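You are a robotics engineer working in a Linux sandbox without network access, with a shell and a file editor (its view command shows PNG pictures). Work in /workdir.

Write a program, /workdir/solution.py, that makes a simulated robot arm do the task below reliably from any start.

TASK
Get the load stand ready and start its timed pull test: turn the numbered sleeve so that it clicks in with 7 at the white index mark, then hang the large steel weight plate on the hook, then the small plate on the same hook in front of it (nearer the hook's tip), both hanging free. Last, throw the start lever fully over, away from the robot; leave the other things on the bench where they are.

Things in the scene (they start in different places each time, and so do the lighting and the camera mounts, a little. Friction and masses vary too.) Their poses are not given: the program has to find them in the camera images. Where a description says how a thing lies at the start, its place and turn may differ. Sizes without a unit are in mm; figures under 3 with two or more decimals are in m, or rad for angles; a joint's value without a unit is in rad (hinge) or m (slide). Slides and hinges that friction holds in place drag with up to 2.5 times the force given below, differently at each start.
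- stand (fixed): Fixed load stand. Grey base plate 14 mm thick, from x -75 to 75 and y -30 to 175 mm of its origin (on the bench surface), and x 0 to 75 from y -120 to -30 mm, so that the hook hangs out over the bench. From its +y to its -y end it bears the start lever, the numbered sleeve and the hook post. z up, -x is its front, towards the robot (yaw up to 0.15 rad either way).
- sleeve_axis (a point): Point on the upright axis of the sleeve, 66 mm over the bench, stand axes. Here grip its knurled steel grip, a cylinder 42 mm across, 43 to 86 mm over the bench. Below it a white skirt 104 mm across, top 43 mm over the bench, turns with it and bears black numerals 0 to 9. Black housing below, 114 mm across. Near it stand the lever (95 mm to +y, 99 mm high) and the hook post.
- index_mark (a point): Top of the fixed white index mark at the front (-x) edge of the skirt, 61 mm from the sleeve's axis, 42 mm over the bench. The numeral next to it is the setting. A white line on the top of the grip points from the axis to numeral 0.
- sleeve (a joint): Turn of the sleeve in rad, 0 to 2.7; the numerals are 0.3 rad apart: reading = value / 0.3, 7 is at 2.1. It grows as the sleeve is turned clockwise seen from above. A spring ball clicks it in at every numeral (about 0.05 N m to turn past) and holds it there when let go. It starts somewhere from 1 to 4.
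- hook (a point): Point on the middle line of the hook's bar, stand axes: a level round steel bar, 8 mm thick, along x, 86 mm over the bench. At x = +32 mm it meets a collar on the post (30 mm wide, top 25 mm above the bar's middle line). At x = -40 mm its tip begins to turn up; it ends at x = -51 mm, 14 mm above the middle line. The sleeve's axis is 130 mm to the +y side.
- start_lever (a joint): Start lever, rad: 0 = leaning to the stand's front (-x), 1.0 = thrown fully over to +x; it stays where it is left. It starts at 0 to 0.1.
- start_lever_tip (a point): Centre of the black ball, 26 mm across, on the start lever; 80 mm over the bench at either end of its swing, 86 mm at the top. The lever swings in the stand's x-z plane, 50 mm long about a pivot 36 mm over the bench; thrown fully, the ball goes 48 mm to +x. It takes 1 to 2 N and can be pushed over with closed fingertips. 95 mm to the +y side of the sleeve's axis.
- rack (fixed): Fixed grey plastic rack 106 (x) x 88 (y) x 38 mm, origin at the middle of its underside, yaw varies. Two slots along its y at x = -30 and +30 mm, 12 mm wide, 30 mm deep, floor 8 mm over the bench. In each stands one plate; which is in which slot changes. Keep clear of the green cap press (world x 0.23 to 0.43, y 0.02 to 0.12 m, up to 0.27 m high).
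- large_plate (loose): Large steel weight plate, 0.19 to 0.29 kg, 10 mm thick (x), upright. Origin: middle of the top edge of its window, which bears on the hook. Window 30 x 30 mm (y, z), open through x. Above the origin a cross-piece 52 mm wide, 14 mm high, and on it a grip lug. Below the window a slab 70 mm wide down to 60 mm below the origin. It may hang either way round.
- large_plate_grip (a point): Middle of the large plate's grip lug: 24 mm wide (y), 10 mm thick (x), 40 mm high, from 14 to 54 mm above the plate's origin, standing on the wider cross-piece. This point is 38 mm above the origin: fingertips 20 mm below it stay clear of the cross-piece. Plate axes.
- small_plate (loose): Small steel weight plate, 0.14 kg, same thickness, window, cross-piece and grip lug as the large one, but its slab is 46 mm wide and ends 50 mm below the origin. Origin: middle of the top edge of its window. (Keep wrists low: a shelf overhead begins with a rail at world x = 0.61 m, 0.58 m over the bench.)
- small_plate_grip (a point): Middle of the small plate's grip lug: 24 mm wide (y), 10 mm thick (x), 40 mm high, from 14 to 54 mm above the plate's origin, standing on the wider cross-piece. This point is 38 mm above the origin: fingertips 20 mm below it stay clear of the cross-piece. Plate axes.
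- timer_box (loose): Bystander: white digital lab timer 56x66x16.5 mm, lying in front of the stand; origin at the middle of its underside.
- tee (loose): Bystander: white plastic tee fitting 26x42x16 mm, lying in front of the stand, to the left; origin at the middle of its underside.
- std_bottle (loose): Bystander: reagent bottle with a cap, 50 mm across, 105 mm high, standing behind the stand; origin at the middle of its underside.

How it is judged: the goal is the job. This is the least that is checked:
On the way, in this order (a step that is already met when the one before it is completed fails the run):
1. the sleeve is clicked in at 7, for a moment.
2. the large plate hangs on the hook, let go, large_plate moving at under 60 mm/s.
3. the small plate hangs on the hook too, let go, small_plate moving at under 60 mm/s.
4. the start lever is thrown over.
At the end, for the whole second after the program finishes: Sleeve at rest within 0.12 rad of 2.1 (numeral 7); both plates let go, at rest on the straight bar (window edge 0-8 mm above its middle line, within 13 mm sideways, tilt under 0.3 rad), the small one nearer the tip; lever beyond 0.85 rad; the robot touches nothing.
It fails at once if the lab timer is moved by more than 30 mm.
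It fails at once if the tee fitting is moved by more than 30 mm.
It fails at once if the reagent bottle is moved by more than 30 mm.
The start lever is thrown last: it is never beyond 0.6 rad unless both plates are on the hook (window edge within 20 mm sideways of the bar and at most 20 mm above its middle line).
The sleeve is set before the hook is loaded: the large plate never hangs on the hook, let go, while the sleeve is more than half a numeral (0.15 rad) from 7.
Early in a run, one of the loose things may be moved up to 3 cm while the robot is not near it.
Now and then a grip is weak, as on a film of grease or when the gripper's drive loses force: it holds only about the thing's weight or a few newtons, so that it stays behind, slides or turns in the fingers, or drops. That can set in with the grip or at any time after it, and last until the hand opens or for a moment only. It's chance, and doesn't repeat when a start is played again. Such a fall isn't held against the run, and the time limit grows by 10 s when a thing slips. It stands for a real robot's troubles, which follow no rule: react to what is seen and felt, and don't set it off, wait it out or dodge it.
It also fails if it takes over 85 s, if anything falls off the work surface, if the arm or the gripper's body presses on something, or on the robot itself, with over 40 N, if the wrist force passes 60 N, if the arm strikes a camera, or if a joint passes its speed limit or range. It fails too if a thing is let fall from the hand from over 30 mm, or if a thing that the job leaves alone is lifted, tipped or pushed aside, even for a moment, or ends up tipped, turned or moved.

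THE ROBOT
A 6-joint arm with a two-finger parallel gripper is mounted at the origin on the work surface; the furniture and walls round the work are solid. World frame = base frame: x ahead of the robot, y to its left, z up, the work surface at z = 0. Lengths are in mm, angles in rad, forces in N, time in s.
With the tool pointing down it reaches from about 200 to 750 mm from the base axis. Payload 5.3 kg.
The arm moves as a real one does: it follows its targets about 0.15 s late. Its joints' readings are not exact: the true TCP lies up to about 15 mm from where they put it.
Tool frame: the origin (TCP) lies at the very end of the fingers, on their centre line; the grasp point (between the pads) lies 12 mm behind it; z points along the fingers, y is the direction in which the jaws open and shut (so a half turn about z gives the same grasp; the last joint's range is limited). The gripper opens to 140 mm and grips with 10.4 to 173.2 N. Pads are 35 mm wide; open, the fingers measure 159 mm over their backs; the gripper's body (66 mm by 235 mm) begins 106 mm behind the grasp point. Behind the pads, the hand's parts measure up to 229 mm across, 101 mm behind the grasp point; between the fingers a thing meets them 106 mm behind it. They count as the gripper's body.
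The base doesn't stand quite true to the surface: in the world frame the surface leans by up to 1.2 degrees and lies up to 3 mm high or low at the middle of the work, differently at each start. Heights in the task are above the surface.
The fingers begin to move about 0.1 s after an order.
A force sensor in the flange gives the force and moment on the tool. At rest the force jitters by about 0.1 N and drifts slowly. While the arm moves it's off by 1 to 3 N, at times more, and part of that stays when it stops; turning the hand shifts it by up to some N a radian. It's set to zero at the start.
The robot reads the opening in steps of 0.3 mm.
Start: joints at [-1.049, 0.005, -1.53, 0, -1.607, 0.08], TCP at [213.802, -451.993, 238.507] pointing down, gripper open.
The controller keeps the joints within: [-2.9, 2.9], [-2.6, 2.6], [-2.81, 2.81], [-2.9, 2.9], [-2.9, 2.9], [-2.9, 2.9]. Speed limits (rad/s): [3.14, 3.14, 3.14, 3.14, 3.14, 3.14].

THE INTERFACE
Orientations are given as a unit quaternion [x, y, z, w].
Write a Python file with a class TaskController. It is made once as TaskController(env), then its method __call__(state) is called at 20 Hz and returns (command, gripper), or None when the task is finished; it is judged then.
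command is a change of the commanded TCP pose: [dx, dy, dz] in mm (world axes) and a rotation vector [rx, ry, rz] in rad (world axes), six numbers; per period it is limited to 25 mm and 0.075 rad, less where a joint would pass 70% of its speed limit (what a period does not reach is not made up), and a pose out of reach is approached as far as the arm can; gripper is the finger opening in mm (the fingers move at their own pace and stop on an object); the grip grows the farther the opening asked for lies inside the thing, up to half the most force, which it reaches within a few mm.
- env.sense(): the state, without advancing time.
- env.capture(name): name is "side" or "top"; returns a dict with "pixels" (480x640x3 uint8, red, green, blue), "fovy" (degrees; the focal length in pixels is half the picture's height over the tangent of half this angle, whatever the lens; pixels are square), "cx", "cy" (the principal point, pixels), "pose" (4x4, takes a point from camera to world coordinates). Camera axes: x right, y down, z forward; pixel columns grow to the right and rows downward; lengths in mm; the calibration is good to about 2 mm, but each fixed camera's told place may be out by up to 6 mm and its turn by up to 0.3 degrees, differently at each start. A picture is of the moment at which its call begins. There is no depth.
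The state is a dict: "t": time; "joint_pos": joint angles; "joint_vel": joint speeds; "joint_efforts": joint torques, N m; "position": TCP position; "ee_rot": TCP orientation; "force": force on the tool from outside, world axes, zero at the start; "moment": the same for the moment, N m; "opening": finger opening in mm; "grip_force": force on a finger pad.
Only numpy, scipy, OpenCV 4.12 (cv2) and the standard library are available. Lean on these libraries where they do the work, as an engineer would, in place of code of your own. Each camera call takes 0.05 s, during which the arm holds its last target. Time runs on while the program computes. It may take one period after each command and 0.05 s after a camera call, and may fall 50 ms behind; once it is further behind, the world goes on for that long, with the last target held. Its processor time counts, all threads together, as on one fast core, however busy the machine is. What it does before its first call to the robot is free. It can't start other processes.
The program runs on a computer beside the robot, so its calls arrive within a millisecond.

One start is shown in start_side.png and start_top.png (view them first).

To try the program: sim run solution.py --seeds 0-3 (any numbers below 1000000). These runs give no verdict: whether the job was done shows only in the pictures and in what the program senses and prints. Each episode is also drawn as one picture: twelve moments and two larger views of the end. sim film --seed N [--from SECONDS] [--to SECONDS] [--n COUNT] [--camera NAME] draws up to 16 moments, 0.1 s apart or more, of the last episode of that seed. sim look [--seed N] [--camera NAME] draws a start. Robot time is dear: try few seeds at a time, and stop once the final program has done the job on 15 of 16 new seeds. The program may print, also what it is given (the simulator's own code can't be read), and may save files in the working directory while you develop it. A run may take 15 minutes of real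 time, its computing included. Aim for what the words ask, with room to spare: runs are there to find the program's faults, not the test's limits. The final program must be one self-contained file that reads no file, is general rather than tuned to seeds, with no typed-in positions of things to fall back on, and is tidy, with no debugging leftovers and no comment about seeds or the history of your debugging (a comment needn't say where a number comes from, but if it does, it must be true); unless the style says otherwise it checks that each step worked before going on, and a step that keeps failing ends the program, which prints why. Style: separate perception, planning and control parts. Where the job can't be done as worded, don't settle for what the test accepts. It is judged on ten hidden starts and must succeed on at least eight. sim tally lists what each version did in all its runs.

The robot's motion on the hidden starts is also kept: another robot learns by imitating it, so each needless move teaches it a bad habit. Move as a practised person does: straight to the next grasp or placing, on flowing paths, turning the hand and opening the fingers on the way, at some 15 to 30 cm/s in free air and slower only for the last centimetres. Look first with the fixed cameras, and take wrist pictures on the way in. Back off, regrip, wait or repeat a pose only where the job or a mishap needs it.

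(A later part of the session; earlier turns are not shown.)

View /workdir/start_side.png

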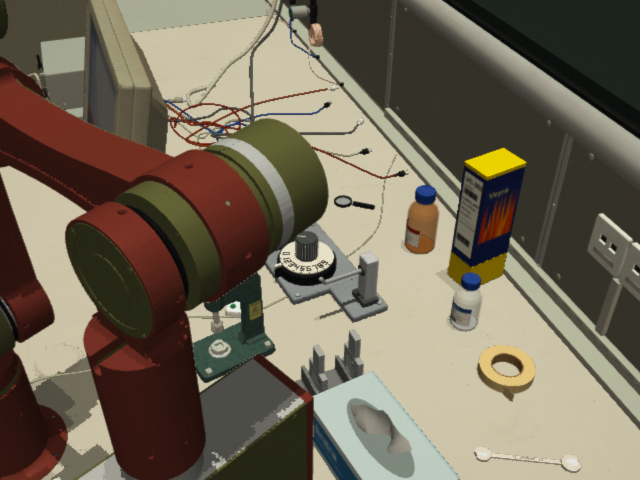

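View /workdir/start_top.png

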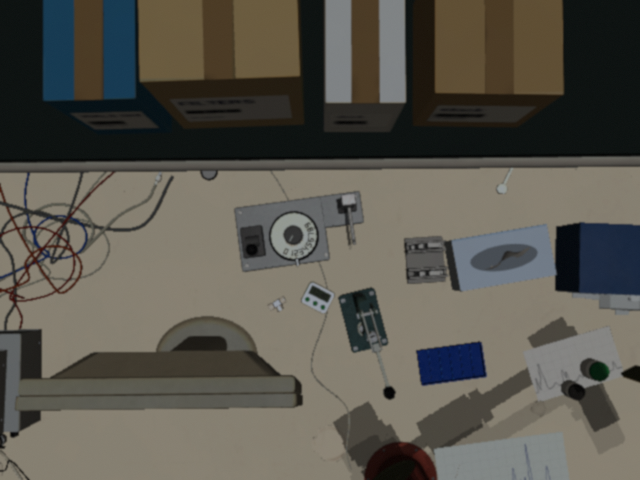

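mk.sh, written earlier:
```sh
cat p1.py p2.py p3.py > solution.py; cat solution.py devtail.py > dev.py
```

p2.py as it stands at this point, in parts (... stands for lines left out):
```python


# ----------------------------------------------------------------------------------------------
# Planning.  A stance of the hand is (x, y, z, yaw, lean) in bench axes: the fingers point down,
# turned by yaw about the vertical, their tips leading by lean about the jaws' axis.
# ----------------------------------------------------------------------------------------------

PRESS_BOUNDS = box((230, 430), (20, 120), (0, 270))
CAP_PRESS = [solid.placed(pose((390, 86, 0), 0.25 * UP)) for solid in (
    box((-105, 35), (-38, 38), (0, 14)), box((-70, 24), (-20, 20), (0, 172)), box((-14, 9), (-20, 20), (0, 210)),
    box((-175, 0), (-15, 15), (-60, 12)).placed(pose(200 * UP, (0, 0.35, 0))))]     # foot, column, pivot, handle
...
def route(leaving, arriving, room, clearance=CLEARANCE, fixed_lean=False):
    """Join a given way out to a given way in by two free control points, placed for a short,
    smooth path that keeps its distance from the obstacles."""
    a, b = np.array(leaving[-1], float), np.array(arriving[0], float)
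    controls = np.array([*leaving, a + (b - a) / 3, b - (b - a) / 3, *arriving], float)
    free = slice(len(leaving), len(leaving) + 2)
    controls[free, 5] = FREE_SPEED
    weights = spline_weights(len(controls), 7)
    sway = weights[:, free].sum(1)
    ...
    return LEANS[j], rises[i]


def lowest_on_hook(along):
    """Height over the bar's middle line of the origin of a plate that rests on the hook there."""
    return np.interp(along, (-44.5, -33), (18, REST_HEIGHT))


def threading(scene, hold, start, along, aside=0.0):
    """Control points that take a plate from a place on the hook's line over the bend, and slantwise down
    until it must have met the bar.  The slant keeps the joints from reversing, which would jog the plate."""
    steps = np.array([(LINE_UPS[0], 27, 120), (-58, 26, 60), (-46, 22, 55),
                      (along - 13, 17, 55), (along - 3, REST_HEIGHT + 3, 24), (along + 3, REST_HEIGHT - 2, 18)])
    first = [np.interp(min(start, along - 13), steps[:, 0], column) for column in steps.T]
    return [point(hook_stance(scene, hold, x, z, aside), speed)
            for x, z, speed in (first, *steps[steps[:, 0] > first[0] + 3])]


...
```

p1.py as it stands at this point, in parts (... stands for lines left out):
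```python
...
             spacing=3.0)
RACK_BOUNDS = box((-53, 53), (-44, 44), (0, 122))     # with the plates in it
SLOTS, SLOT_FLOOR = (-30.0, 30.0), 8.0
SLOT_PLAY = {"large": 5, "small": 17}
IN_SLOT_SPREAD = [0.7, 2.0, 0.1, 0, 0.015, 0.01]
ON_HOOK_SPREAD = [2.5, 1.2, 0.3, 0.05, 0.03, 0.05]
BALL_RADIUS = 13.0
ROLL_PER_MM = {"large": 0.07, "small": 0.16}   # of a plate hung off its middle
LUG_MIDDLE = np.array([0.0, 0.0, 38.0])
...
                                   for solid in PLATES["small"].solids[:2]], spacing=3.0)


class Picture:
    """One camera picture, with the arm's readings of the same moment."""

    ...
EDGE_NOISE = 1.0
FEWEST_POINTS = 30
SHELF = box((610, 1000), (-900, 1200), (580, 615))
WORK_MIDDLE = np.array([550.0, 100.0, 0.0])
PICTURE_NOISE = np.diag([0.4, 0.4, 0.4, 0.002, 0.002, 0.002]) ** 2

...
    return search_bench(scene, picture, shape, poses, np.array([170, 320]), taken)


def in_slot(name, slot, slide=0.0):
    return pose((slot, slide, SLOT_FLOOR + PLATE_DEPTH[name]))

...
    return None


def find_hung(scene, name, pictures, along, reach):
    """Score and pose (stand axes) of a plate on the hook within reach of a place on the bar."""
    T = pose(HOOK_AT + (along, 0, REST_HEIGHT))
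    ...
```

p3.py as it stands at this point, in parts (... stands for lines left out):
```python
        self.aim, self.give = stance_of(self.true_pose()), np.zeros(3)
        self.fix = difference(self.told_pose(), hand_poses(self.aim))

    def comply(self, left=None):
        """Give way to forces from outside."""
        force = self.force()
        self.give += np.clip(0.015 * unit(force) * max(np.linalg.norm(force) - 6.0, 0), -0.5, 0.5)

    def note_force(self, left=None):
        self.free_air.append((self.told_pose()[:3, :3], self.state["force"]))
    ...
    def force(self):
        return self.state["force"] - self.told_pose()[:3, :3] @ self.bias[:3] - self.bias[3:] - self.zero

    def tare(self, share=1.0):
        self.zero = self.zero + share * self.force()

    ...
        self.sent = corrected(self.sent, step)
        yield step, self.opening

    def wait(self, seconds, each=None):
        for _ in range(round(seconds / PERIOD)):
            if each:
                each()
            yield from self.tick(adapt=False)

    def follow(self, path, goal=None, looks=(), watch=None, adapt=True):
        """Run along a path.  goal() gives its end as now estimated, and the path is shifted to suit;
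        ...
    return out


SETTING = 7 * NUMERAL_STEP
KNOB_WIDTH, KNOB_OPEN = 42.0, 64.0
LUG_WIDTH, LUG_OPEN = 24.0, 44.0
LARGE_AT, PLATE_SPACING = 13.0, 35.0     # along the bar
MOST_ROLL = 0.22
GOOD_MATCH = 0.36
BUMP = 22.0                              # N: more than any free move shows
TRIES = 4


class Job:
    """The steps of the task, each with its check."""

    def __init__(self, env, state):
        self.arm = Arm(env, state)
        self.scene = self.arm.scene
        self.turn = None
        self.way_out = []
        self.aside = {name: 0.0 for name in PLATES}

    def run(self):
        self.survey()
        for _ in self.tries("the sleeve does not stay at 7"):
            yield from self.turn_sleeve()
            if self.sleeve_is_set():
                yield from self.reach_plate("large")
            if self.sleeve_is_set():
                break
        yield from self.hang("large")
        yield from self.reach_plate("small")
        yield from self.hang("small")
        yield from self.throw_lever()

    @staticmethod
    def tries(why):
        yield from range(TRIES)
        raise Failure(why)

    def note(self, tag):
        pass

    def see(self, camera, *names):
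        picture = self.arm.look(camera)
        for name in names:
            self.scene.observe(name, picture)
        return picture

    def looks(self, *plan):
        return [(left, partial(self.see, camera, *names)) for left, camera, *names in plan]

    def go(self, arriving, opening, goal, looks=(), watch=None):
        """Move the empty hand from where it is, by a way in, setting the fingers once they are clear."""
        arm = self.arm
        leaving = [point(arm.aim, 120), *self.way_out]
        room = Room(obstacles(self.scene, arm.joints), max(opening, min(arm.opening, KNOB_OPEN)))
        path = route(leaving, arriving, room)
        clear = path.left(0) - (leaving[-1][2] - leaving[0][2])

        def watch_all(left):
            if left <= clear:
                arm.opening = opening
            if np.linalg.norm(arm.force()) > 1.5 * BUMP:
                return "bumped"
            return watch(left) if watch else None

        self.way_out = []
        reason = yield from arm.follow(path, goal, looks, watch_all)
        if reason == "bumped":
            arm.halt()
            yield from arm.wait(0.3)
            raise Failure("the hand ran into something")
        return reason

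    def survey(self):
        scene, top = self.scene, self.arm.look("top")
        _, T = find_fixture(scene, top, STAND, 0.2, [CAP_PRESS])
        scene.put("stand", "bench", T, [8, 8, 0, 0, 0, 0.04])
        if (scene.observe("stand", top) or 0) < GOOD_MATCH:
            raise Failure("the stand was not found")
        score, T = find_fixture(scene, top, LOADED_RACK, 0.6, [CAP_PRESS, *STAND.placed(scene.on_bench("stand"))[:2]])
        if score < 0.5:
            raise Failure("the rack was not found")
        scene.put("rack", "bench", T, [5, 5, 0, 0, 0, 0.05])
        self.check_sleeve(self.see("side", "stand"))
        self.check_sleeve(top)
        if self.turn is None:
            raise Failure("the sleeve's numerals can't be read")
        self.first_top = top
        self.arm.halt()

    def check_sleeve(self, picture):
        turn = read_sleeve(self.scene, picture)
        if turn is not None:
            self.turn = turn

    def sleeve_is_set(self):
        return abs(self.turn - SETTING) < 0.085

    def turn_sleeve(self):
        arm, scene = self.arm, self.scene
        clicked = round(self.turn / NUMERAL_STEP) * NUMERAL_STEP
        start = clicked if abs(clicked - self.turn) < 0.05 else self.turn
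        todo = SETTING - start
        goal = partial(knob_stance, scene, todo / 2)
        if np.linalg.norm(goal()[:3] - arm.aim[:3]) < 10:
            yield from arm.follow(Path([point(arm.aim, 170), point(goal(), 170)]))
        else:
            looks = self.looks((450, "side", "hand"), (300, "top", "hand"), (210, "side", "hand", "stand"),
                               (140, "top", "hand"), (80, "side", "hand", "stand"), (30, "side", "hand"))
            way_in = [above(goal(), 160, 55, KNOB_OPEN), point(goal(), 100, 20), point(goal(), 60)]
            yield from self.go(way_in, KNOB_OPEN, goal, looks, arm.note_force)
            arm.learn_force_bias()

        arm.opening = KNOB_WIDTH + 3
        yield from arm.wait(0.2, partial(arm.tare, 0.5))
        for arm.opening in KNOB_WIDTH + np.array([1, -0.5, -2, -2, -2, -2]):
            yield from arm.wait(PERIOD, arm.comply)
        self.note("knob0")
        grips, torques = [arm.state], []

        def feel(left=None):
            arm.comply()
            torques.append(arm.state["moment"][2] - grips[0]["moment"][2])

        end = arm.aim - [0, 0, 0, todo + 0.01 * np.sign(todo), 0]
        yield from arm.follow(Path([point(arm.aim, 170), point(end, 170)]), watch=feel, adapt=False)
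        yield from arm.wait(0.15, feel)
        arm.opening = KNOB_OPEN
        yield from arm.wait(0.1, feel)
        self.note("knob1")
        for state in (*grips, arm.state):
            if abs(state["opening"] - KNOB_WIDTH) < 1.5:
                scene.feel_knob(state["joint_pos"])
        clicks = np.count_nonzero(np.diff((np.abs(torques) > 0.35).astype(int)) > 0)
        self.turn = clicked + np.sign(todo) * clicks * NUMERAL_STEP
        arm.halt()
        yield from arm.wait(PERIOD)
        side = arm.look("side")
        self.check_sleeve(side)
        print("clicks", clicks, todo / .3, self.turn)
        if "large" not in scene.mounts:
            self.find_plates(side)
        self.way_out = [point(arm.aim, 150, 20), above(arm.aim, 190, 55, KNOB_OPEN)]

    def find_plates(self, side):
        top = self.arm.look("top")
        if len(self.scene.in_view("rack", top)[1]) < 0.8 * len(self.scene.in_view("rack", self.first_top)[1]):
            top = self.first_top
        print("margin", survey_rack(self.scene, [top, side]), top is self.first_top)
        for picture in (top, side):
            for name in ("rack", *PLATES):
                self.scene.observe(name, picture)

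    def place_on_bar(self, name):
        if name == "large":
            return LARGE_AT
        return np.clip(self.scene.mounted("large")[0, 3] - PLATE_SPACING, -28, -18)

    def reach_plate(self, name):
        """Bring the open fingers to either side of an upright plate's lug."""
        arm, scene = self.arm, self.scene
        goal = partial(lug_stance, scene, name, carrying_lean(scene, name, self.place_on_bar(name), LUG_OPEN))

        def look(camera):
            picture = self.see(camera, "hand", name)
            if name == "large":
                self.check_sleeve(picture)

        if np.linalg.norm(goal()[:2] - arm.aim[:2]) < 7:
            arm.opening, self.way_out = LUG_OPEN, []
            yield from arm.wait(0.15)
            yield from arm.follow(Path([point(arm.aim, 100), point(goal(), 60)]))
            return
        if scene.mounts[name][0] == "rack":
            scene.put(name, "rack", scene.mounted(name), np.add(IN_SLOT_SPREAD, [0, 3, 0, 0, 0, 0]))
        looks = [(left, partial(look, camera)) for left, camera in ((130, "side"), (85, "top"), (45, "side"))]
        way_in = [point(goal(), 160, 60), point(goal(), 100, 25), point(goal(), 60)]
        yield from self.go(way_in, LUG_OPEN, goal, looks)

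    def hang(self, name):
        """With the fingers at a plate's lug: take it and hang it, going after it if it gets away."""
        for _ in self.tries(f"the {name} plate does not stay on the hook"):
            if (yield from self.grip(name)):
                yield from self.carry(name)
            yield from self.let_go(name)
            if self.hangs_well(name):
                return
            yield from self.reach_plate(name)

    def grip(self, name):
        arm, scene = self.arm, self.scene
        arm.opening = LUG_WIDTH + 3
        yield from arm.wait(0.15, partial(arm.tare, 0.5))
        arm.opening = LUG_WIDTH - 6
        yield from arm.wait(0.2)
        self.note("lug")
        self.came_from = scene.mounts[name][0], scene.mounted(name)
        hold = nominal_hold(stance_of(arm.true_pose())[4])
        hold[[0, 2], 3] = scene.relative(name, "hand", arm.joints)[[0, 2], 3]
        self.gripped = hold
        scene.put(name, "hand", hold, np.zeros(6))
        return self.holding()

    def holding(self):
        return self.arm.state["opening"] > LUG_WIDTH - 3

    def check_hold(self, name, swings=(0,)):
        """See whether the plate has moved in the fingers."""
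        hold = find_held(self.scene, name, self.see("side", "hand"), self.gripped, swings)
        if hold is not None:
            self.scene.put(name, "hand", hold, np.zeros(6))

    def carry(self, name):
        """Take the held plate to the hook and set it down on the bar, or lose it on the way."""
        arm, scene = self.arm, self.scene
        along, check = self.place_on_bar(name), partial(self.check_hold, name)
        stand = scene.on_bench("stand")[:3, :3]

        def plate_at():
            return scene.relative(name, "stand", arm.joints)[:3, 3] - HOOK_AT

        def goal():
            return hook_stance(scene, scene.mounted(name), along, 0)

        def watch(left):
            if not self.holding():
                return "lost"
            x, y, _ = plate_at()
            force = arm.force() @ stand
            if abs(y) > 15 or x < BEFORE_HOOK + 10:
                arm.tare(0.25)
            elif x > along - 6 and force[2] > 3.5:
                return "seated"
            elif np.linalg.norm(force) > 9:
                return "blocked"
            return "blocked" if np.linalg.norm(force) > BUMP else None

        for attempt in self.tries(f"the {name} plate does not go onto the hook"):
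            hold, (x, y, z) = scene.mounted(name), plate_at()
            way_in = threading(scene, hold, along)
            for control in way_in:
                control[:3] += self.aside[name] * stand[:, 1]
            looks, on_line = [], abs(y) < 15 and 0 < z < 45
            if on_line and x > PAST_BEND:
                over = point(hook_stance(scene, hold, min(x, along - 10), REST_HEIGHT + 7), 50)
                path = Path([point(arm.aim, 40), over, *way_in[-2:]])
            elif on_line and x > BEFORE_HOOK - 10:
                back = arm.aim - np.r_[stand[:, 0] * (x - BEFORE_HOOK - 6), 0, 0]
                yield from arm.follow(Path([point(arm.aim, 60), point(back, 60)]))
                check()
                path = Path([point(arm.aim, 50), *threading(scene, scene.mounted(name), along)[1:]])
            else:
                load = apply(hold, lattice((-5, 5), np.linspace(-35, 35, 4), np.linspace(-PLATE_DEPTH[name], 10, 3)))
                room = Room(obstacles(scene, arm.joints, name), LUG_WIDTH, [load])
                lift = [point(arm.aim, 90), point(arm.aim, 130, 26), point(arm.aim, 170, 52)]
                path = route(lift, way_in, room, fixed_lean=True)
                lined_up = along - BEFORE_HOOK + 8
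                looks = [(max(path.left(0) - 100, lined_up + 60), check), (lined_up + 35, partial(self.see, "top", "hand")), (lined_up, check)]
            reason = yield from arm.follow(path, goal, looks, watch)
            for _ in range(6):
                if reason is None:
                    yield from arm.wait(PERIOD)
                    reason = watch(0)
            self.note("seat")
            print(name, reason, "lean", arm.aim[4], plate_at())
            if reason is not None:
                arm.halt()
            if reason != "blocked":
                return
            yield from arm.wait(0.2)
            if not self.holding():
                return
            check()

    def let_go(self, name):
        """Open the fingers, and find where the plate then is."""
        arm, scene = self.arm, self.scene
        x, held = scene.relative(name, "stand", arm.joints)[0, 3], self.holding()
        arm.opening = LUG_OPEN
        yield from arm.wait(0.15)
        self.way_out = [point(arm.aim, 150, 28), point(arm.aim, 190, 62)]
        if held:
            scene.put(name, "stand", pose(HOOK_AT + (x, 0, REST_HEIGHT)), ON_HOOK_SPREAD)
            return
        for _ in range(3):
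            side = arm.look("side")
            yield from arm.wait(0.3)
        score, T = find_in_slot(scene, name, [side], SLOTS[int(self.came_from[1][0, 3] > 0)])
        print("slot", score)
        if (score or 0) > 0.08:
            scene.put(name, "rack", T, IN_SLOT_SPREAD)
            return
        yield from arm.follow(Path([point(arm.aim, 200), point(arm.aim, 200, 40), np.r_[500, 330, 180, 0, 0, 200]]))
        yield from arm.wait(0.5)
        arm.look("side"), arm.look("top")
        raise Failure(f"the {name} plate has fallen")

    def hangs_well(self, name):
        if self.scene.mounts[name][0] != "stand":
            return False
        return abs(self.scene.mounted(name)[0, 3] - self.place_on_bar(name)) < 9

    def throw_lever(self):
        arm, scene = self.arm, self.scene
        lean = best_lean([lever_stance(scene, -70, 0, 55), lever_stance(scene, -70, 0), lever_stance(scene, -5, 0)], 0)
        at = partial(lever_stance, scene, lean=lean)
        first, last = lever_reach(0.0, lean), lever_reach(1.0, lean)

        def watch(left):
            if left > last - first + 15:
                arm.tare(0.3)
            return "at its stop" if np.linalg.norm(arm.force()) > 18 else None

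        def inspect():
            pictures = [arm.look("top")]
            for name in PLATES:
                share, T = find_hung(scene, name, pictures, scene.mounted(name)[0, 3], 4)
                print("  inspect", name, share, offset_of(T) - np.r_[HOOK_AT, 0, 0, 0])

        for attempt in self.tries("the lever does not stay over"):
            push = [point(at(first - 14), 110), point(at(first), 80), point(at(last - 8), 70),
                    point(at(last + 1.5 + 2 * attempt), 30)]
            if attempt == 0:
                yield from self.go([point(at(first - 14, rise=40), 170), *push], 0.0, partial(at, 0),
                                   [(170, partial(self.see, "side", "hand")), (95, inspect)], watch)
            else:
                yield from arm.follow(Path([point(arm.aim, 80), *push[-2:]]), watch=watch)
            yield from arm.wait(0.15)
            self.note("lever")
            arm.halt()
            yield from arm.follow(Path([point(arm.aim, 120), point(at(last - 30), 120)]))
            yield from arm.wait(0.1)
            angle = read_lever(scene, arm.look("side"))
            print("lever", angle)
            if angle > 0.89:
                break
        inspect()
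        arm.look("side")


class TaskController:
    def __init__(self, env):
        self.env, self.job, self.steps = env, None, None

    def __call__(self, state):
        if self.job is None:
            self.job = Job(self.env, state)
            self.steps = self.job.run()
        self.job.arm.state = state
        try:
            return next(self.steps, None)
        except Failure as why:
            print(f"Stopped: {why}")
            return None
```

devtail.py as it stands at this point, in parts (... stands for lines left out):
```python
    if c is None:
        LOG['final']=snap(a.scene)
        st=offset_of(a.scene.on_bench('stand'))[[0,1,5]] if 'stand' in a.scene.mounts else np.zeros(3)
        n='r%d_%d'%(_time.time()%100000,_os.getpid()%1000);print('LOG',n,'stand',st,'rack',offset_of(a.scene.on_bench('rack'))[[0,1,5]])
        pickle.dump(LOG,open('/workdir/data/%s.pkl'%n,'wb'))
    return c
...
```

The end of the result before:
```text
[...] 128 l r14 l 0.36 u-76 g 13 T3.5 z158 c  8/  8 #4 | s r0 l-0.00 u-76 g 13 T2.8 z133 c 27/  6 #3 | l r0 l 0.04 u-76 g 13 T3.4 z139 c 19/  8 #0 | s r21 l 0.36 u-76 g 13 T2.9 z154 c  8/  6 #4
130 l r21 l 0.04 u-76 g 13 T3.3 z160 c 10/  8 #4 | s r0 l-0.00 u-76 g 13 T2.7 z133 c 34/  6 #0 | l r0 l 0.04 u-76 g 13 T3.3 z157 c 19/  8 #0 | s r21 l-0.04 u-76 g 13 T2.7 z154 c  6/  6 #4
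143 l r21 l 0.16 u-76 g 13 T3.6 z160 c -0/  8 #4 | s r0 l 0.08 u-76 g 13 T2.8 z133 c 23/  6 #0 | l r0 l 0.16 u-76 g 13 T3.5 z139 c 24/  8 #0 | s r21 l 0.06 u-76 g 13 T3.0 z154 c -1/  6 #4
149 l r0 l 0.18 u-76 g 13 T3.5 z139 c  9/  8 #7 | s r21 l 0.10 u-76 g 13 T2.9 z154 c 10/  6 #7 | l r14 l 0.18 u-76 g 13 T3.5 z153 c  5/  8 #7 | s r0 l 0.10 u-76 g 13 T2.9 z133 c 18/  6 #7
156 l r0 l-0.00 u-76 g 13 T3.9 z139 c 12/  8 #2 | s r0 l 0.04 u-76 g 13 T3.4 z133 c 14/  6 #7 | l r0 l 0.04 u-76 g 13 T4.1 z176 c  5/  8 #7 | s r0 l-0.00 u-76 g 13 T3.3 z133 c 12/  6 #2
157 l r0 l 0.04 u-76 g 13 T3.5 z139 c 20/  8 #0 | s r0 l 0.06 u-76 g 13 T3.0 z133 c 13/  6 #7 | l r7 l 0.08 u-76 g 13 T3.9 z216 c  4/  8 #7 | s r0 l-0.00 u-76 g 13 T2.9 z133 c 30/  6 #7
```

```bash
cd /workdir && python3 - <<'E'
def rep(a,b):
    global s
    assert s.count(a)==1,a
    s=s.replace(a,b)
s=open('p2.py').read()
i=s.index('def lowest_on_hook');j=s.index('def threading')
low=s[i:j];s=s[:i]+s[j:]
rep("min(start, along - 13), steps[:, 0]","min(start, along - 6), steps[:, 0]")
rep("> first[0] + 3]","> first[0] + 2]")
open('p2.py','w').write(s)

s=open('p1.py').read()
rep('{"large": 5, "small": 17}','{"large": 5, "small": 18}')
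rep('''class Picture:''',low+'''# ----------------------------------------------------------------------------------------------
# Perception
# ----------------------------------------------------------------------------------------------

class Picture:''')
i=s.index('def find_hung(')
s=s[:i]+'''def best_match(scene, name, pictures, parent, T, changes):
    scores = match_plate(scene, name, pictures, parent, T, changes)
    return (-1.0, T) if scores is None else (scores.max(), T @ changes[scores.argmax()])


def find_hung(scene, name, pictures, first, last):
    """Score and pose (stand axes) of a plate hanging between two places on the bar."""
    middle = (first + last) / 2
    changes = changes_of(np.arange(first, last + 0.1, 1.0) - middle, [0], [0], np.arange(-0.48, 0.49, 0.04), [0], [0])
    changes[:, 1, 3] = -changes[:, 2, 1] / ROLL_PER_MM[name]
    changes[:, 2, 3] = lowest_on_hook(changes[:, 0, 3] + middle) - REST_HEIGHT
    return best_match(scene, name, pictures, "stand", pose(HOOK_AT + (middle, 0, REST_HEIGHT)), changes)


def find_in_slot(scene, name, pictures, slot):
    """Score and pose (rack axes) of a plate standing in a slot."""
    play = SLOT_PLAY[name]
    changes = changes_of([-1, 0, 1], np.arange(-play, play + 0.1), [0], [0], np.arange(-0.06, 0.061, 0.03), [0],
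                         about=(0, 0, 15 - PLATE_DEPTH[name]))
    return best_match(scene, name, pictures, "rack", in_slot(name, slot), changes)


def slot_of(T):
    return SLOTS[int(T[0, 3] > 0)]


def locate_plate(scene, name, pictures, least):
    """Look for a plate on the hook and in the free slots, and put it in the scene if it shows well enough."""
    scene.forget(name)
    taken = [slot_of(scene.mounted(other)) for other in PLATES if scene.place(other) == "rack"]
    last = scene.mounted("large")[0, 3] - 10 if scene.place("large") == "stand" else 27
    finds = [(*find_hung(scene, name, pictures, -41, last), "stand", ON_HOOK_SPREAD)]
    finds += [(*find_in_slot(scene, name, pictures, slot), "rack", IN_SLOT_SPREAD) for slot in SLOTS if slot not in taken]
    print("  finds", [(f[2], round(f[0], 2), offset_of(f[1])) for f in finds])
    score, T, parent, spread = max(finds, key=lambda find: find[0])
    if score >= least:
        scene.put(name, parent, T, spread)
    return score >= least
'''
open('p1.py','w').write(s)

s=open('p3.py').read()
i=s.index('SETTING = 7');j=s.index('class TaskController')
s=s[:i]+'''SETTING = 7 * NUMERAL_STEP
MOST_ROLL = 0.23                   # of a plate that hangs well
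GOOD_MATCH, CLEAR_MATCH = 0.36, 0.1
BUMP = 22.0                        # N: more than any free move shows
FIRM_GRIP = 60.0
TRIES = 4


class Job:
    """The steps of the task, each with its check."""

    def __init__(self, env, state):
        self.arm = Arm(env, state)
        self.scene = self.arm.scene
        self.first_top = self.turn = self.gripped = None
        self.rack_found = 0.0, None
        self.way_out = []
        self.set_down_at = {}

    def run(self):
        self.survey()
        for _ in self.tries("the sleeve does not stay at 7"):
            yield from self.turn_sleeve()
            if self.sleeve_is_set():
                yield from self.make_way()
                yield from self.reach_plate("large")
            if self.sleeve_is_set():
                break
        for _ in self.tries("the plates do not hang well"):
            for name in PLATES:
                yield from self.hang(name)
            if (yield from self.throw_lever()):
                return print("Done: the sleeve is at 7, both plates hang and the lever is over.")

    @staticmethod
    def tries(why):
        yield from range(TRIES)
        raise Failure(why)

    def note(self, tag):
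        pass

    def see(self, camera, *names):
        picture = self.arm.look(camera)
        for name in names:
            self.scene.observe(name, picture)
        return picture

    def looks(self, *plan):
        return [(left, partial(self.see, camera, *names)) for left, camera, *names in plan]

    def go(self, arriving, opening, goal=None, looks=(), watch=None):
        """Move the empty hand from where it is, by a way in, setting the fingers once they are clear.
        Returns why it stopped short, if it did."""
        arm = self.arm
        leaving, self.way_out = [point(arm.aim, 120), *self.way_out], []
        path = route(leaving, arriving, Room(obstacles(self.scene), max(opening, min(arm.opening, KNOB_OPEN))))
        clear = path.left(0) - (leaving[-1][2] - leaving[0][2])

        def watch_all(left):
            if left <= clear:
                arm.opening = opening
            if np.linalg.norm(arm.force()) > 1.5 * BUMP:
                return "bumped"
            return watch(left) if watch else None

        reason = yield from arm.follow(path, goal, looks, watch_all)
        if reason:
            arm.halt()
        if reason == "bumped":
            yield from arm.move(arm.aim + np.r_[35 * unit(arm.force()), 0, 0], 100)
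        return reason

    def survey(self):
        scene, top = self.scene, self.arm.look("top")
        _, T = find_fixture(scene, top, STAND, 0.2, [PRESS_BOUNDS])
        scene.put("stand", "bench", T, [8, 8, 0, 0, 0, 0.04])
        if (scene.observe("stand", top) or 0) < GOOD_MATCH:
            raise Failure("the stand was not found")
        self.first_top, self.rack_found = top, find_rack(scene, top)
        self.check_sleeve(self.see("side", "stand"))
        self.check_sleeve(top)
        if self.turn is None:
            raise Failure("the sleeve's numerals can't be read")
        self.arm.halt()

    def check_sleeve(self, picture):
        turn = read_sleeve(self.scene, picture)
        if turn is not None:
            self.turn = turn

    def sleeve_is_set(self):
        return abs(self.turn - SETTING) < 0.085

    def turn_sleeve(self):
        arm, scene = self.arm, self.scene
        clicked = round(self.turn / NUMERAL_STEP) * NUMERAL_STEP
        todo = SETTING - (clicked if abs(clicked - self.turn) < 0.05 else self.turn)
        goal = partial(knob_stance, scene, todo / 2)
        if np.linalg.norm(goal()[:3] - arm.aim[:3]) < 10:
            yield from arm.move(goal(), 170)
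        else:
            looks = self.looks((450, "side", "hand"), (300, "top", "hand"), (210, "side", "hand", "stand"),
                               (140, "top", "hand"), (80, "side", "hand", "stand"), (30, "side", "hand"))
            way_in = [above(goal(), 160, 55, KNOB_OPEN), point(goal(), 100, 20), point(goal(), 60)]
            if (yield from self.go(way_in, KNOB_OPEN, goal, looks, arm.note_force)):
                return
            arm.learn_force_bias()

        arm.opening = KNOB_WIDTH + 3
        yield from arm.wait(0.2, partial(arm.tare, 0.5))
        for arm.opening in KNOB_WIDTH + np.array([1, -0.5, -2, -2, -2, -2]):
            yield from arm.wait(PERIOD, arm.comply)
        self.note("knob0")
        gripped, torques = arm.state, []

        def feel(left=None):
            arm.comply()
            torques.append(arm.state["moment"][2] - gripped["moment"][2])

        yield from arm.move(arm.aim - [0, 0, 0, todo + 0.01 * np.sign(todo), 0], 170, feel, adapt=False)
        yield from arm.wait(0.15, feel)
        arm.opening = KNOB_OPEN
        yield from arm.wait(0.1, feel)
        self.note("knob1")
        for state in (gripped, arm.state):
            if abs(state["opening"] - KNOB_WIDTH) < 1.5:
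                scene.feel_knob(state["joint_pos"])
        clicks = np.count_nonzero(np.diff((np.abs(torques) > 0.35).astype(int)) > 0)
        self.turn = clicked + np.sign(todo) * clicks * NUMERAL_STEP
        arm.halt()
        yield from arm.wait(PERIOD)
        side = arm.look("side")
        self.check_sleeve(side)
        print("clicks", clicks, todo / .3, self.turn)
        if not scene.place("rack"):
            self.find_plates(side)
        self.way_out = [point(arm.aim, 150, 20), above(arm.aim, 190, 55, KNOB_OPEN)]

    def find_plates(self, side):
        scene, top = self.scene, self.arm.look("top")
        score, T = self.rack_found
        if score < 0.62:
            score, T = max(self.rack_found, find_rack(scene, top), key=lambda find: find[0])
        if score < 0.45:
            raise Failure("the rack was not found")
        scene.put("rack", "bench", T, [5, 5, 0, 0, 0, 0.05])
        if len(scene.in_view("rack", top)[1]) < 0.8 * len(scene.in_view("rack", self.first_top)[1]):
            top = self.first_top
        print("margin", score, survey_rack(scene, [top, side]), top is self.first_top)
        for picture in (top, side):
            for name in ("rack", *PLATES):
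                scene.observe(name, picture)

    def make_way(self):
        """If the small plate stands where the large one must pass, slide it along its slot, away from the hook."""
        arm, scene = self.arm, self.scene
        for _ in range(2):
            if scene.place("small") != "rack" or line_up(scene, "large")[1] >= 8:
                return
            yield from self.reach_plate("small")
            stood, away = scene.mounted("small"), -np.sign(apply(scene.relative("stand", "rack"), HOOK_AT)[1])
            shift = np.r_[scene.on_bench("rack")[:3, 1] * (away * SLOT_PLAY["small"] - stood[1, 3]), 0, 0]
            if (yield from self.grip("small")):
                yield from arm.follow(Path([point(arm.aim, 50), point(arm.aim + shift / 2, 50, 7), point(arm.aim + shift, 30)]))
                yield from arm.wait(0.2)
            yield from self.let_go("small")

    def reach_plate(self, name):
        """Bring the open fingers to either side of a plate's lug."""
        arm, scene = self.arm, self.scene

        def look(camera):
            picture = self.see(camera, "hand", name)
            if scene.place("large") == "rack":
                self.check_sleeve(picture)

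        for _ in self.tries(f"the {name} plate can't be reached"):
            goal = partial(lug_stance, scene, name, *plan_grasp(scene, name))
            gap = arm.aim - goal()
            if np.linalg.norm(gap[:3]) < 3 and arm.opening == LUG_OPEN:
                return
            scene.put(name, scene.place(name), scene.mounted(name), np.add(SPREAD_AT[scene.place(name)], [0, 3, 0, 0, 0, 0]))
            if np.linalg.norm(gap[:2]) < 20 and abs(gap[3]) < 0.3:
                arm.opening, self.way_out = LUG_OPEN, []
                yield from arm.wait(0.1)
                way_in, looks = [point(goal(), 80, 0.7 * gap[2]), point(goal(), 60)], []
            else:
                way_in = [point(goal(), 160, 60), point(goal(), 100, 25), point(goal(), 60)]
                looks = [(left, partial(look, camera)) for left, camera in ((130, "side"), (85, "top"), (45, "side"))]
            if not (yield from self.go(way_in, LUG_OPEN, goal, looks)):
                return
            yield from self.find_plate(name, stand_back=True)

    def hang(self, name):
        """Take a plate and hang it, going after it if it gets away."""
        for attempt in range(TRIES + 1):
            if self.hangs_well(name):
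                return
            if attempt == TRIES:
                raise Failure(f"the {name} plate does not stay on the hook")
            yield from self.reach_plate(name)
            aside = self.correction(name)
            gripped = yield from self.grip(name)
            seated = gripped and (yield from self.carry(name, aside))
            yield from self.let_go(name, seated, stand_back=not gripped)

    def hangs_well(self, name):
        if self.scene.place(name) != "stand":
            return False
        along, _, _, roll, _, _ = offset_of(self.scene.mounted(name))
        return abs(along - place_on_bar(self.scene, name)) < 9 and abs(roll) < MOST_ROLL

    def correction(self, name):
        """How far to one side to set a plate down, going by how it came to hang the last time."""
        if self.scene.place(name) != "stand" or name not in self.set_down_at:
            return 0.0
        return np.clip(self.set_down_at[name] + offset_of(self.scene.mounted(name))[3] / ROLL_PER_MM[name], -3, 3)

    def grip(self, name):
        arm, scene = self.arm, self.scene
        arm.opening = LUG_WIDTH + 3
        yield from arm.wait(0.15, partial(arm.tare, 0.5))
        arm.opening = LUG_WIDTH - 6
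        yield from arm.wait(0.2)
        self.note("lug")
        self.gripped = nominal_hold(stance_of(arm.true_pose())[4])
        self.gripped[[0, 2], 3] = scene.relative(name, "hand", arm.joints)[[0, 2], 3]
        scene.put(name, "hand", self.gripped, np.zeros(6))
        return self.holding()

    def holding(self):
        return self.arm.state["opening"] > LUG_WIDTH - 3

    def check_hold(self, name, swings=(0,)):
        """See whether the plate has moved in the fingers."""
        hold = find_held(self.scene, name, self.see("side", "hand"), self.gripped, swings)
        if hold is not None:
            self.scene.put(name, "hand", hold, np.zeros(6))

    def on_hook_line(self, name):
        """Where the held plate's origin is, from the hook; and whether it is lined up with the bar."""
        at = self.scene.relative(name, "stand", self.arm.joints)[:3, 3] - HOOK_AT
        return at, at[0] > AT_TIP - 11 and abs(at[1]) < 15 and -5 < at[2] < 45

    def carry(self, name, aside):
        """Take the held plate to the hook and lower it.  Returns whether it was felt to settle on the bar."""
        arm, scene = self.arm, self.scene
        along, axes = place_on_bar(scene, name), scene.on_bench("stand")[:3, :3]
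        check, slack = partial(self.check_hold, name), False

        def goal():
            return hook_stance(scene, scene.mounted(name), along, 0)

        def watch(left):
            nonlocal slack
            if not self.holding():
                return "lost"
            (x, y, _), lined_up = self.on_hook_line(name)
            force = arm.force() @ axes
            if lined_up and x > along - 6 and force[2] > 3.5:
                return "seated"
            if np.linalg.norm(force) > (9 if lined_up else BUMP):
                return "blocked"
            if not lined_up:
                arm.tare(0.25)
            elif x > AT_TIP:
                arm.give += 0.3 * (np.clip(aside - y, -2, 2) * axes[:, 1] - arm.give)
            was_slack, slack = slack, arm.state["grip_force"] < FIRM_GRIP
            if was_slack and not slack:
                check()

        for _ in self.tries(f"the {name} plate does not go onto the hook"):
            hold, ((x, _, _), lined_up) = scene.mounted(name), self.on_hook_line(name)
            if lined_up:
                start = x - 7 if x < AT_TIP else x
                path, looks = Path([point(arm.aim, 50), *threading(scene, hold, start, along, aside)]), []
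            else:
                start = line_up(scene, name)[0]
                lift = [point(arm.aim, 90), point(arm.aim, 130, 26), point(arm.aim, 170, 52)]
                room = Room(obstacles(scene), LUG_WIDTH, [load_probes(name, hold)])
                path = route(lift, threading(scene, hold, start, along, aside), room, CLOSE_CLEARANCE, fixed_lean=True)
                near = along - start + 14
                looks = [(max(path.left(0) - 100, near + 60), check), (near + 35, partial(self.see, "top", "hand")), (near, check)]
            reason = yield from arm.follow(path, goal, looks, watch)
            reason = reason or (yield from arm.wait(0.3, watch))
            self.note("seat")
            print(name, reason, "lean", arm.aim[4], self.on_hook_line(name)[0])
            arm.halt()
            if reason != "blocked":
                return reason == "seated"
            self.feel_hold(name, arm.force() @ axes)
            yield from arm.wait(0.1)
            if not self.holding():
                return False
            check(np.arange(-0.3, 0.31, 0.06))

    def feel_hold(self, name, force):
        """The hook has stopped the plate: it sits lower in the fingers than thought, or else a little higher."""
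        (x, _, z), lined_up = self.on_hook_line(name)
        if lined_up:
            lower = -4.0 if x > AT_TIP and force[2] < -2 else z - lowest_on_hook(x) + (3 if x < AT_TIP else 0)
            print("  feel", lower, force)
            self.scene.put(name, "hand", self.scene.mounted(name) @ pose(-lower * UP), np.zeros(6))

    def let_go(self, name, seated=False, stand_back=False):
        """Open the fingers, and make sure where the plate then is."""
        arm, scene = self.arm, self.scene
        (x, y, _), _ = self.on_hook_line(name)
        self.way_out = [point(arm.aim, 150, 28), above(arm.aim, 190, 62, LUG_OPEN)] if self.holding() else []
        arm.opening = LUG_OPEN
        if not seated:
            yield from arm.wait(0.5)
            yield from self.find_plate(name, stand_back)
            return
        self.set_down_at[name] = y
        scene.put(name, "stand", pose(HOOK_AT + (x, 0, REST_HEIGHT)), SPREAD_AT["stand"])
        yield from arm.wait(PERIOD)
        if scene.place("small") == "rack":
            refind_plate(scene, "small", [arm.look("side")], CLEAR_MATCH)
        else:
            yield from arm.wait(2 * PERIOD)

    def find_plate(self, name, stand_back):
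        """Look for a plate from where the arm is, or failing that with the arm out of the cameras' way."""
        arm, scene = self.arm, self.scene
        if not stand_back and locate_plate(scene, name, [arm.look("side")], CLEAR_MATCH):
            return
        scene.forget(name)
        yield from self.go([point(viewing_stance(scene), 200)], LUG_OPEN)
        yield from arm.wait(0.2)
        if not locate_plate(scene, name, [self.see("top", "hand"), self.see("side", "hand")], 0.6 * CLEAR_MATCH):
            raise Failure(f"the {name} plate has fallen, and is not where it can be taken up")

    def throw_lever(self):
        """Push the lever over, unless a look on the way shows that a plate hangs badly."""
        arm, scene = self.arm, self.scene
        lean = best_lean([lever_stance(scene, -70, 0, 55), lever_stance(scene, -70, 0), lever_stance(scene, -5, 0)], 0)
        at = partial(lever_stance, scene, lean=lean)
        first, last = lever_reach(0.0, lean), lever_reach(1.0, lean)

        def inspect(camera):
            picture = self.see(camera, "hand")
            for name in PLATES:
                refind_plate(scene, name, [picture], CLEAR_MATCH)

        def watch(left):
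            if left > last - first + 15:
                arm.tare(0.3)
                return None if all(map(self.hangs_well, PLATES)) else "badly hung"
            return "at its stop" if np.linalg.norm(arm.force()) > 18 else None

        for attempt in self.tries("the lever does not stay over"):
            push = [point(at(first - 14), 110), point(at(first), 80), point(at(last - 8), 70),
                    point(at(last + 1.5 + 2 * attempt), 30)]
            if attempt == 0:
                looks = [(left, partial(inspect, camera)) for left, camera in ((190, "side"), (125, "top"))]
                reason = yield from self.go([point(at(first - 14, rise=40), 170), *push], 0.0, partial(at, 0), looks, watch)
                if reason in ("badly hung", "bumped"):
                    return False
            else:
                yield from arm.follow(Path([point(arm.aim, 80), *push[-2:]]), watch=watch)
            yield from arm.wait(0.15)
            self.note("lever")
            arm.halt()
            yield from arm.move(at(last - 30), 120)
            yield from arm.wait(0.1)
            angle = read_lever(scene, arm.look("side"))
            print("lever", angle)
            if angle > 0.89:
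                return True


'''+s[j:]
rep('''    def wait(self, seconds, each=None):
        for _ in range(round(seconds / PERIOD)):
            if each:
                each()
            yield from self.tick(adapt=False)
''','''    def wait(self, seconds, watch=None):
        for _ in range(round(seconds / PERIOD)):
            reason = watch(0.0) if watch else None
            if reason:
                return reason
            yield from self.tick(adapt=False)

    def move(self, stance, speed, watch=None, adapt=True):
        return self.follow(Path([point(self.aim, speed), point(stance, speed)]), watch=watch, adapt=adapt)
''')
s=s.replace("partial(arm.tare, 0.5)","lambda _: arm.tare(0.5)")
rep("def tare(self, share=1.0)","def tare(self, share)")
s=s.replace("(self, left=None)","(self, left)").replace("def feel(left=None):\n            arm.comply()","def feel(left):\n            arm.comply(left)")
open('p3.py','w').write(s)

s=open('p1.py').read()
rep('''IN_SLOT_SPREAD = [0.7, 2.0, 0.1, 0, 0.015, 0.01]
ON_HOOK_SPREAD = [2.5, 1.2, 0.3, 0.05, 0.03, 0.05]
''','''SPREAD_AT = {"rack": [0.7, 2.0, 0.1, 0, 0.015, 0.01], "stand": [2.5, 1.2, 0.3, 0.05, 0.03, 0.05],
             "bench": [0.1, 2.5, 2.5, 0.05, 0, 0]}       # of a plate's pose, by where it is
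''')
rep('''"stand", ON_HOOK_SPREAD)]''','''"stand")]''')
rep('''"rack", IN_SLOT_SPREAD) for''','''"rack") for''')
rep("score, T, parent, spread = max","score, T, parent = max")
rep("        scene.put(name, parent, T, spread)\n    return score >= least\n",'''        scene.put(name, parent, T, SPREAD_AT[parent])
    return score >= least


def refind_plate(scene, name, pictures, least):
    """Measure a plate afresh in its slot or on the hook, if it shows well enough there."""
    parent, T = scene.place(name), scene.mounted(name)
    if parent == "rack":
        score, T = find_in_slot(scene, name, pictures, slot_of(T))
    else:
        score, T = find_hung(scene, name, pictures, T[0, 3] - 4, T[0, 3] + 4)
    print("  refind", name, pictures[0].name, round(score, 2), offset_of(T) - offset_of(scene.mounted(name)), offset_of(T)[3].round(2))
    if score >= least:
        scene.put(name, parent, T, SPREAD_AT[parent])
''')
rep("IN_SLOT_SPREAD",'SPREAD_AT["rack"]')
rep('''def in_slot(name''','''def find_rack(scene, picture):
    return find_fixture(scene, picture, LOADED_RACK, 0.8, [PRESS_BOUNDS, *STAND.placed(scene.on_bench("stand"))[:2]])


def in_slot(name''')
rep('''WORK_MIDDLE =''','''PRESS_BOUNDS = box((230, 430), (20, 120), (0, 270))
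WORK_MIDDLE =''')
open('p1.py','w').write(s)
s=open('p2.py').read()
rep("PRESS_BOUNDS = box((230, 430), (20, 120), (0, 270))\n","")
rep('''    a, b = np.array(leaving[-1], float), np.array(arriving[0], float)
''','''    a, b = np.array(leaving[-1], float), np.array(arriving[0], float)
    if np.linalg.norm(b[:3] - a[:3]) < 25:
        return Path([*leaving, *arriving])
''')
open('p2.py','w').write(s)
E
sed -i "s/'rack',offset_of(a.scene.on_bench('rack'))\[\[0,1,5\]\])/'rack',offset_of(a.scene.on_bench('rack'))[[0,1,5]] if 'rack' in a.scene.mounts else 0,'t=%.1f'%state['t'])/" devtail.py
sh mk.sh; sim run dev.py --seeds 13,18,117,143 | grep -v drawn
```

```text
seed 13: ran (29.57 s, 0.42 s of it while the program computed)
  peaks (forces smoothed over 0.04 s; joint_speed as a share of its limit): {'wrist_N': 26.55, 'joint_speed': 0.54}
  printed:
    knob1 t=7.3 [  0.83  -0.25 -10.89] F [-6.06  2.05  2.93] grip 52.0 41.3 64.0 give [-0.05  0.03  0.03]
    clicks 3 3.0000000000000004 2.0943951023931953
    margin 0.82409996 0.38128138 False
      finds [('stand', np.float32(0.06), array([  9.  , -86.49,  90.  ,   0.24,   0.  ,   0.  ])), ('rack', np.float32(0.12), array([32.05, 12.  , 57.98,  0.  ,  0.03,  0.  ]))]
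      finds [('stand', np.float32(0.04), array([-18.  , -84.75,  90.  ,  -0.04,   0.  ,   0.  ])), ('rack', np.float32(0.13), array([30., 15., 58.,  0.,  0.,  0.]))]
      held [1. 0. 0. 0. 0. 0.] 0.14 0.14
      held [0.5 0.  0.  0.  0.  0. ] 0.23 0.23
    seat t=19.6 [14.54  0.19 26.68] F [-1.76  1.32  4.7 ] grip 39.9 23.7 18.0 give [ 0.01 -0.12 -0.  ]
    large seated lean 0.3219005266025389 [13.46  0.17  5.69]
      refind small side 0.32 [ 0. -1.  0.  0.  0.  0.] 0.0
      held [0. 0. 0. 0. 0. 0.] 0.16 0.16
      held [0. 0. 0. 0. 0. 0.] 0.18 0.18
    seat t=24.4 [-19.03   1.24  25.01] F [-4.15  0.56  8.85] grip 86.6 23.4 18.0 give [ 0.16 -1.36 -0.  ]
    small seated lean 0.18178390690517937 [-19.84   1.24   4.09]
      refind large side 0.2 [ 0.    0.57  0.   -0.04  0.    0.  ] -0.04
      refind small side 0.18 [ 0.    1.   -0.   -0.16 -0.   -0.  ] -0.16
      refind large top 0.15 [-1. -0. -0. -0. -0. -0.] -0.04
      refind small top 0.14 [ 0.   -0.25  0.    0.04 -0.   -0.  ] -0.12
    lever t=27.7 [-16.21 140.48  65.82] F [-3.33 -0.73 -1.59] grip 1.5 0.6 0.0 give [0. 0. 0.]
    lever 1.0
    Done: the sleeve is at 7, both plates hang and the lever is over.
    LOG r28235_500 stand [636.69 150.25   0.12] rack [545.88   8.81   0.56] t=28.2
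seed 18: ran (27.09 s, 0.39 s of it while the program computed)
  peaks (forces smoothed over 0.04 s; joint_speed as a share of its limit): {'wrist_N': 29.45, 'joint_speed': 0.35}
  printed:
    knob1 t=8.1 [ -0.93  -1.28 -11.17] F [ -4.66 -12.11  24.3 ] grip 52.0 41.3 64.0 give [ 0.11 -4.53  4.05]
    clicks 4 4.000000000000001 2.111848394913139
    margin 0.875718 0.292125 False
      held [ 1.5  0.  -2.   0.   0.   0. ] 0.22 0.22
      held [  1.5   0.  -28.    0.    0.    0. ] -0.04 -0.04
    seat t=15.7 [13.27 -0.14 25.28] F [-6.08  0.22 11.26] grip 86.5 23.4 18.0 give [ 0.02  0.17 -0.  ]
    large seated lean 0.0010402185941527854 [13.71 -0.14  4.53]
      refind small side 0.17 [0.03 0.52 0.   0.   0.   0.  ] 0.0
      held [1. 0. 0. 0. 0. 0.] 0.17 0.17
      held [ 1.5  0.  -8.   0.   0.   0. ] -0.0 -0.02
    seat t=22.0 [-22.01  -0.01  25.78] F [-4.69  0.44  8.17] grip 86.3 23.4 18.0 give [ 0.    0.04 -0.  ]
    small seated lean -0.018883857358240972 [-21.56  -0.     4.97]
      refind large side 0.16 [ 1.    0.57  0.   -0.04  0.    0.  ] -0.04
      refind small side 0.15 [ 1.    0.5  -0.   -0.08 -0.   -0.  ] -0.08
      refind large top 0.1 [ 2.   -1.14  0.    0.08  0.    0.  ] 0.04
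      refind small top 0.23 [ 2.  0. -0.  0.  0.  0.] -0.08
    lever t=25.2 [-16.99 139.95  65.49] F [-3.5   1.89 -0.77] grip 1.7 0.6 0.0 give [0. 0. 0.]
    lever 0.9500000000000001
    Done: the sleeve is at 7, both plates hang and the lever is over.
    LOG r28240_504 stand [504.45 321.    -0.13] rack [484.31 -23.54   0.1 ] t=25.7
seed 117: ran (24.59 s, 0.54 s of it while the program computed)
  peaks (forces smoothed over 0.04 s; joint_speed as a share of its limit): {'wrist_N': 31.1, 'joint_speed': 0.35}
  printed:
    knob1 t=7.9 [-3.3  -1.89 -9.72] F [ -3.36 -12.48  19.62] grip 49.7 41.0 64.0 give [-1.7  -3.21  4.69]
    clicks 5 5.0 2.0943951023931953
    margin 0.56334245 0.0178833 False
      held [  1.   0. -10.   0.   0.   0.] 0.06 0.04
      held [0. 0. 0. 0. 0. 0.] 0.3 0.3
    seat t=14.5 [14.19 -0.11 46.36] F [-2.63 -0.71  6.6 ] grip 86.6 23.1 18.0 give [0.01 0.17 0.  ]
    large seated lean 0.14177243046414983 [14.33 -0.11  4.37]
      refind small side 0.2 [ 0.58  5.78 -0.    0.    0.01  0.  ] 0.0
      held [ 0.  0. -2.  0.  0.  0.] 0.11 0.11
      held [ 0.  0. -2.  0.  0.  0.] 0.25 0.25
    seat t=19.5 [-19.46  -0.57  25.21] F [-5.76  0.1   9.67] grip 86.6 23.4 18.0 give [0.03 0.63 0.  ]
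    small seated lean 0.061108899185110546 [-19.37  -0.62   4.34]
      refind large side 0.21 [-1.    1.14 -0.   -0.08 -0.   -0.  ] -0.08
      refind small side 0.25 [ 0.   -0.25 -0.    0.04 -0.   -0.  ] 0.04
      refind large top 0.11 [ 0.   -0.57 -0.    0.04  0.    0.  ] -0.04
      refind small top 0.11 [ 0.   -0.25  0.    0.04  0.    0.  ] 0.08
    lever t=22.7 [-16.7  139.88  65.52] F [-4.94  1.06 -2.86] grip 2.1 0.6 0.0 give [0. 0. 0.]
    lever 0.9500000000000001
    Done: the sleeve is at 7, both plates hang and the lever is over.
    LOG r28226_506 stand [593.25 174.52  -0.05] rack [464.45 -10.25  -0.23] t=23.2
seed 143: ran (27.13 s, 0.48 s of it while the program computed)
  peaks (forces smoothed over 0.04 s; joint_speed as a share of its limit): {'wrist_N': 31.89, 'joint_speed': 0.39}
  printed:
    knob1 t=8.5 [ -2.6   -2.19 -10.22] F [ 5.   -8.79 11.23] grip 51.9 41.3 64.0 give [-1.56 -3.67  5.71]
    clicks 5 5.0 2.111848394913139
    margin 0.9067263 0.3897562 False
      held [ 1.5  0.  -2.   0.   0.   0. ] 0.05 0.05
      held [ 1.5  0.  -6.   0.   0.   0. ] 0.14 0.06
      held [ 1.5  0.  -4.   0.   0.   0. ] 0.18 0.18
    seat t=16.1 [14.38 -0.17 50.85] F [-0.41 -0.75  2.56] grip 86.6 22.5 18.0 give [-0.02  0.17  0.  ]
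    large None lean 0.1415140837240915 [15.99 -0.17  2.77]
      finds [('stand', np.float32(0.14), array([ 15.  , -85.57,  90.  ,   0.04,   0.  ,   0.  ])), ('rack', np.float32(0.02), array([-33.7 ,   2.  ,  67.92,   0.  ,  -0.06,   0.  ]))]
      held [ 2.  0. -4.  0.  0.  0.] 0.09 0.08
      held [ 1.5  0.  -4.   0.   0.   0. ] 0.16 0.13
    seat t=22.0 [-20.11  -0.33  26.06] F [-7.01 -1.04 10.58] grip 86.3 23.4 18.0 give [-0.04  0.33  0.  ]
    small seated lean 0.08125998926429426 [-19.78  -0.35   5.04]
      refind large side 0.23 [ 0.    0.57  0.   -0.04  0.    0.  ] -0.0
      refind small side 0.2 [1. 0. 0. 0. 0. 0.] -0.0
      refind large top 0.15 [0. 0. 0. 0. 0. 0.] -0.0
      refind small top 0.08 [0. 0. 0. 0. 0. 0.] -0.0
    lever t=25.2 [-16.51 139.65  65.74] F [-2.85  0.26 -0.9 ] grip 1.4 0.6 0.0 give [0. 0. 0.]
    lever 0.9500000000000001
    Done: the sleeve is at 7, both plates hang and the lever is over.
    LOG r28242_503 stand [581.75 303.15   0.11] rack [489.36  26.67   0.41] t=25.8
4 run
```

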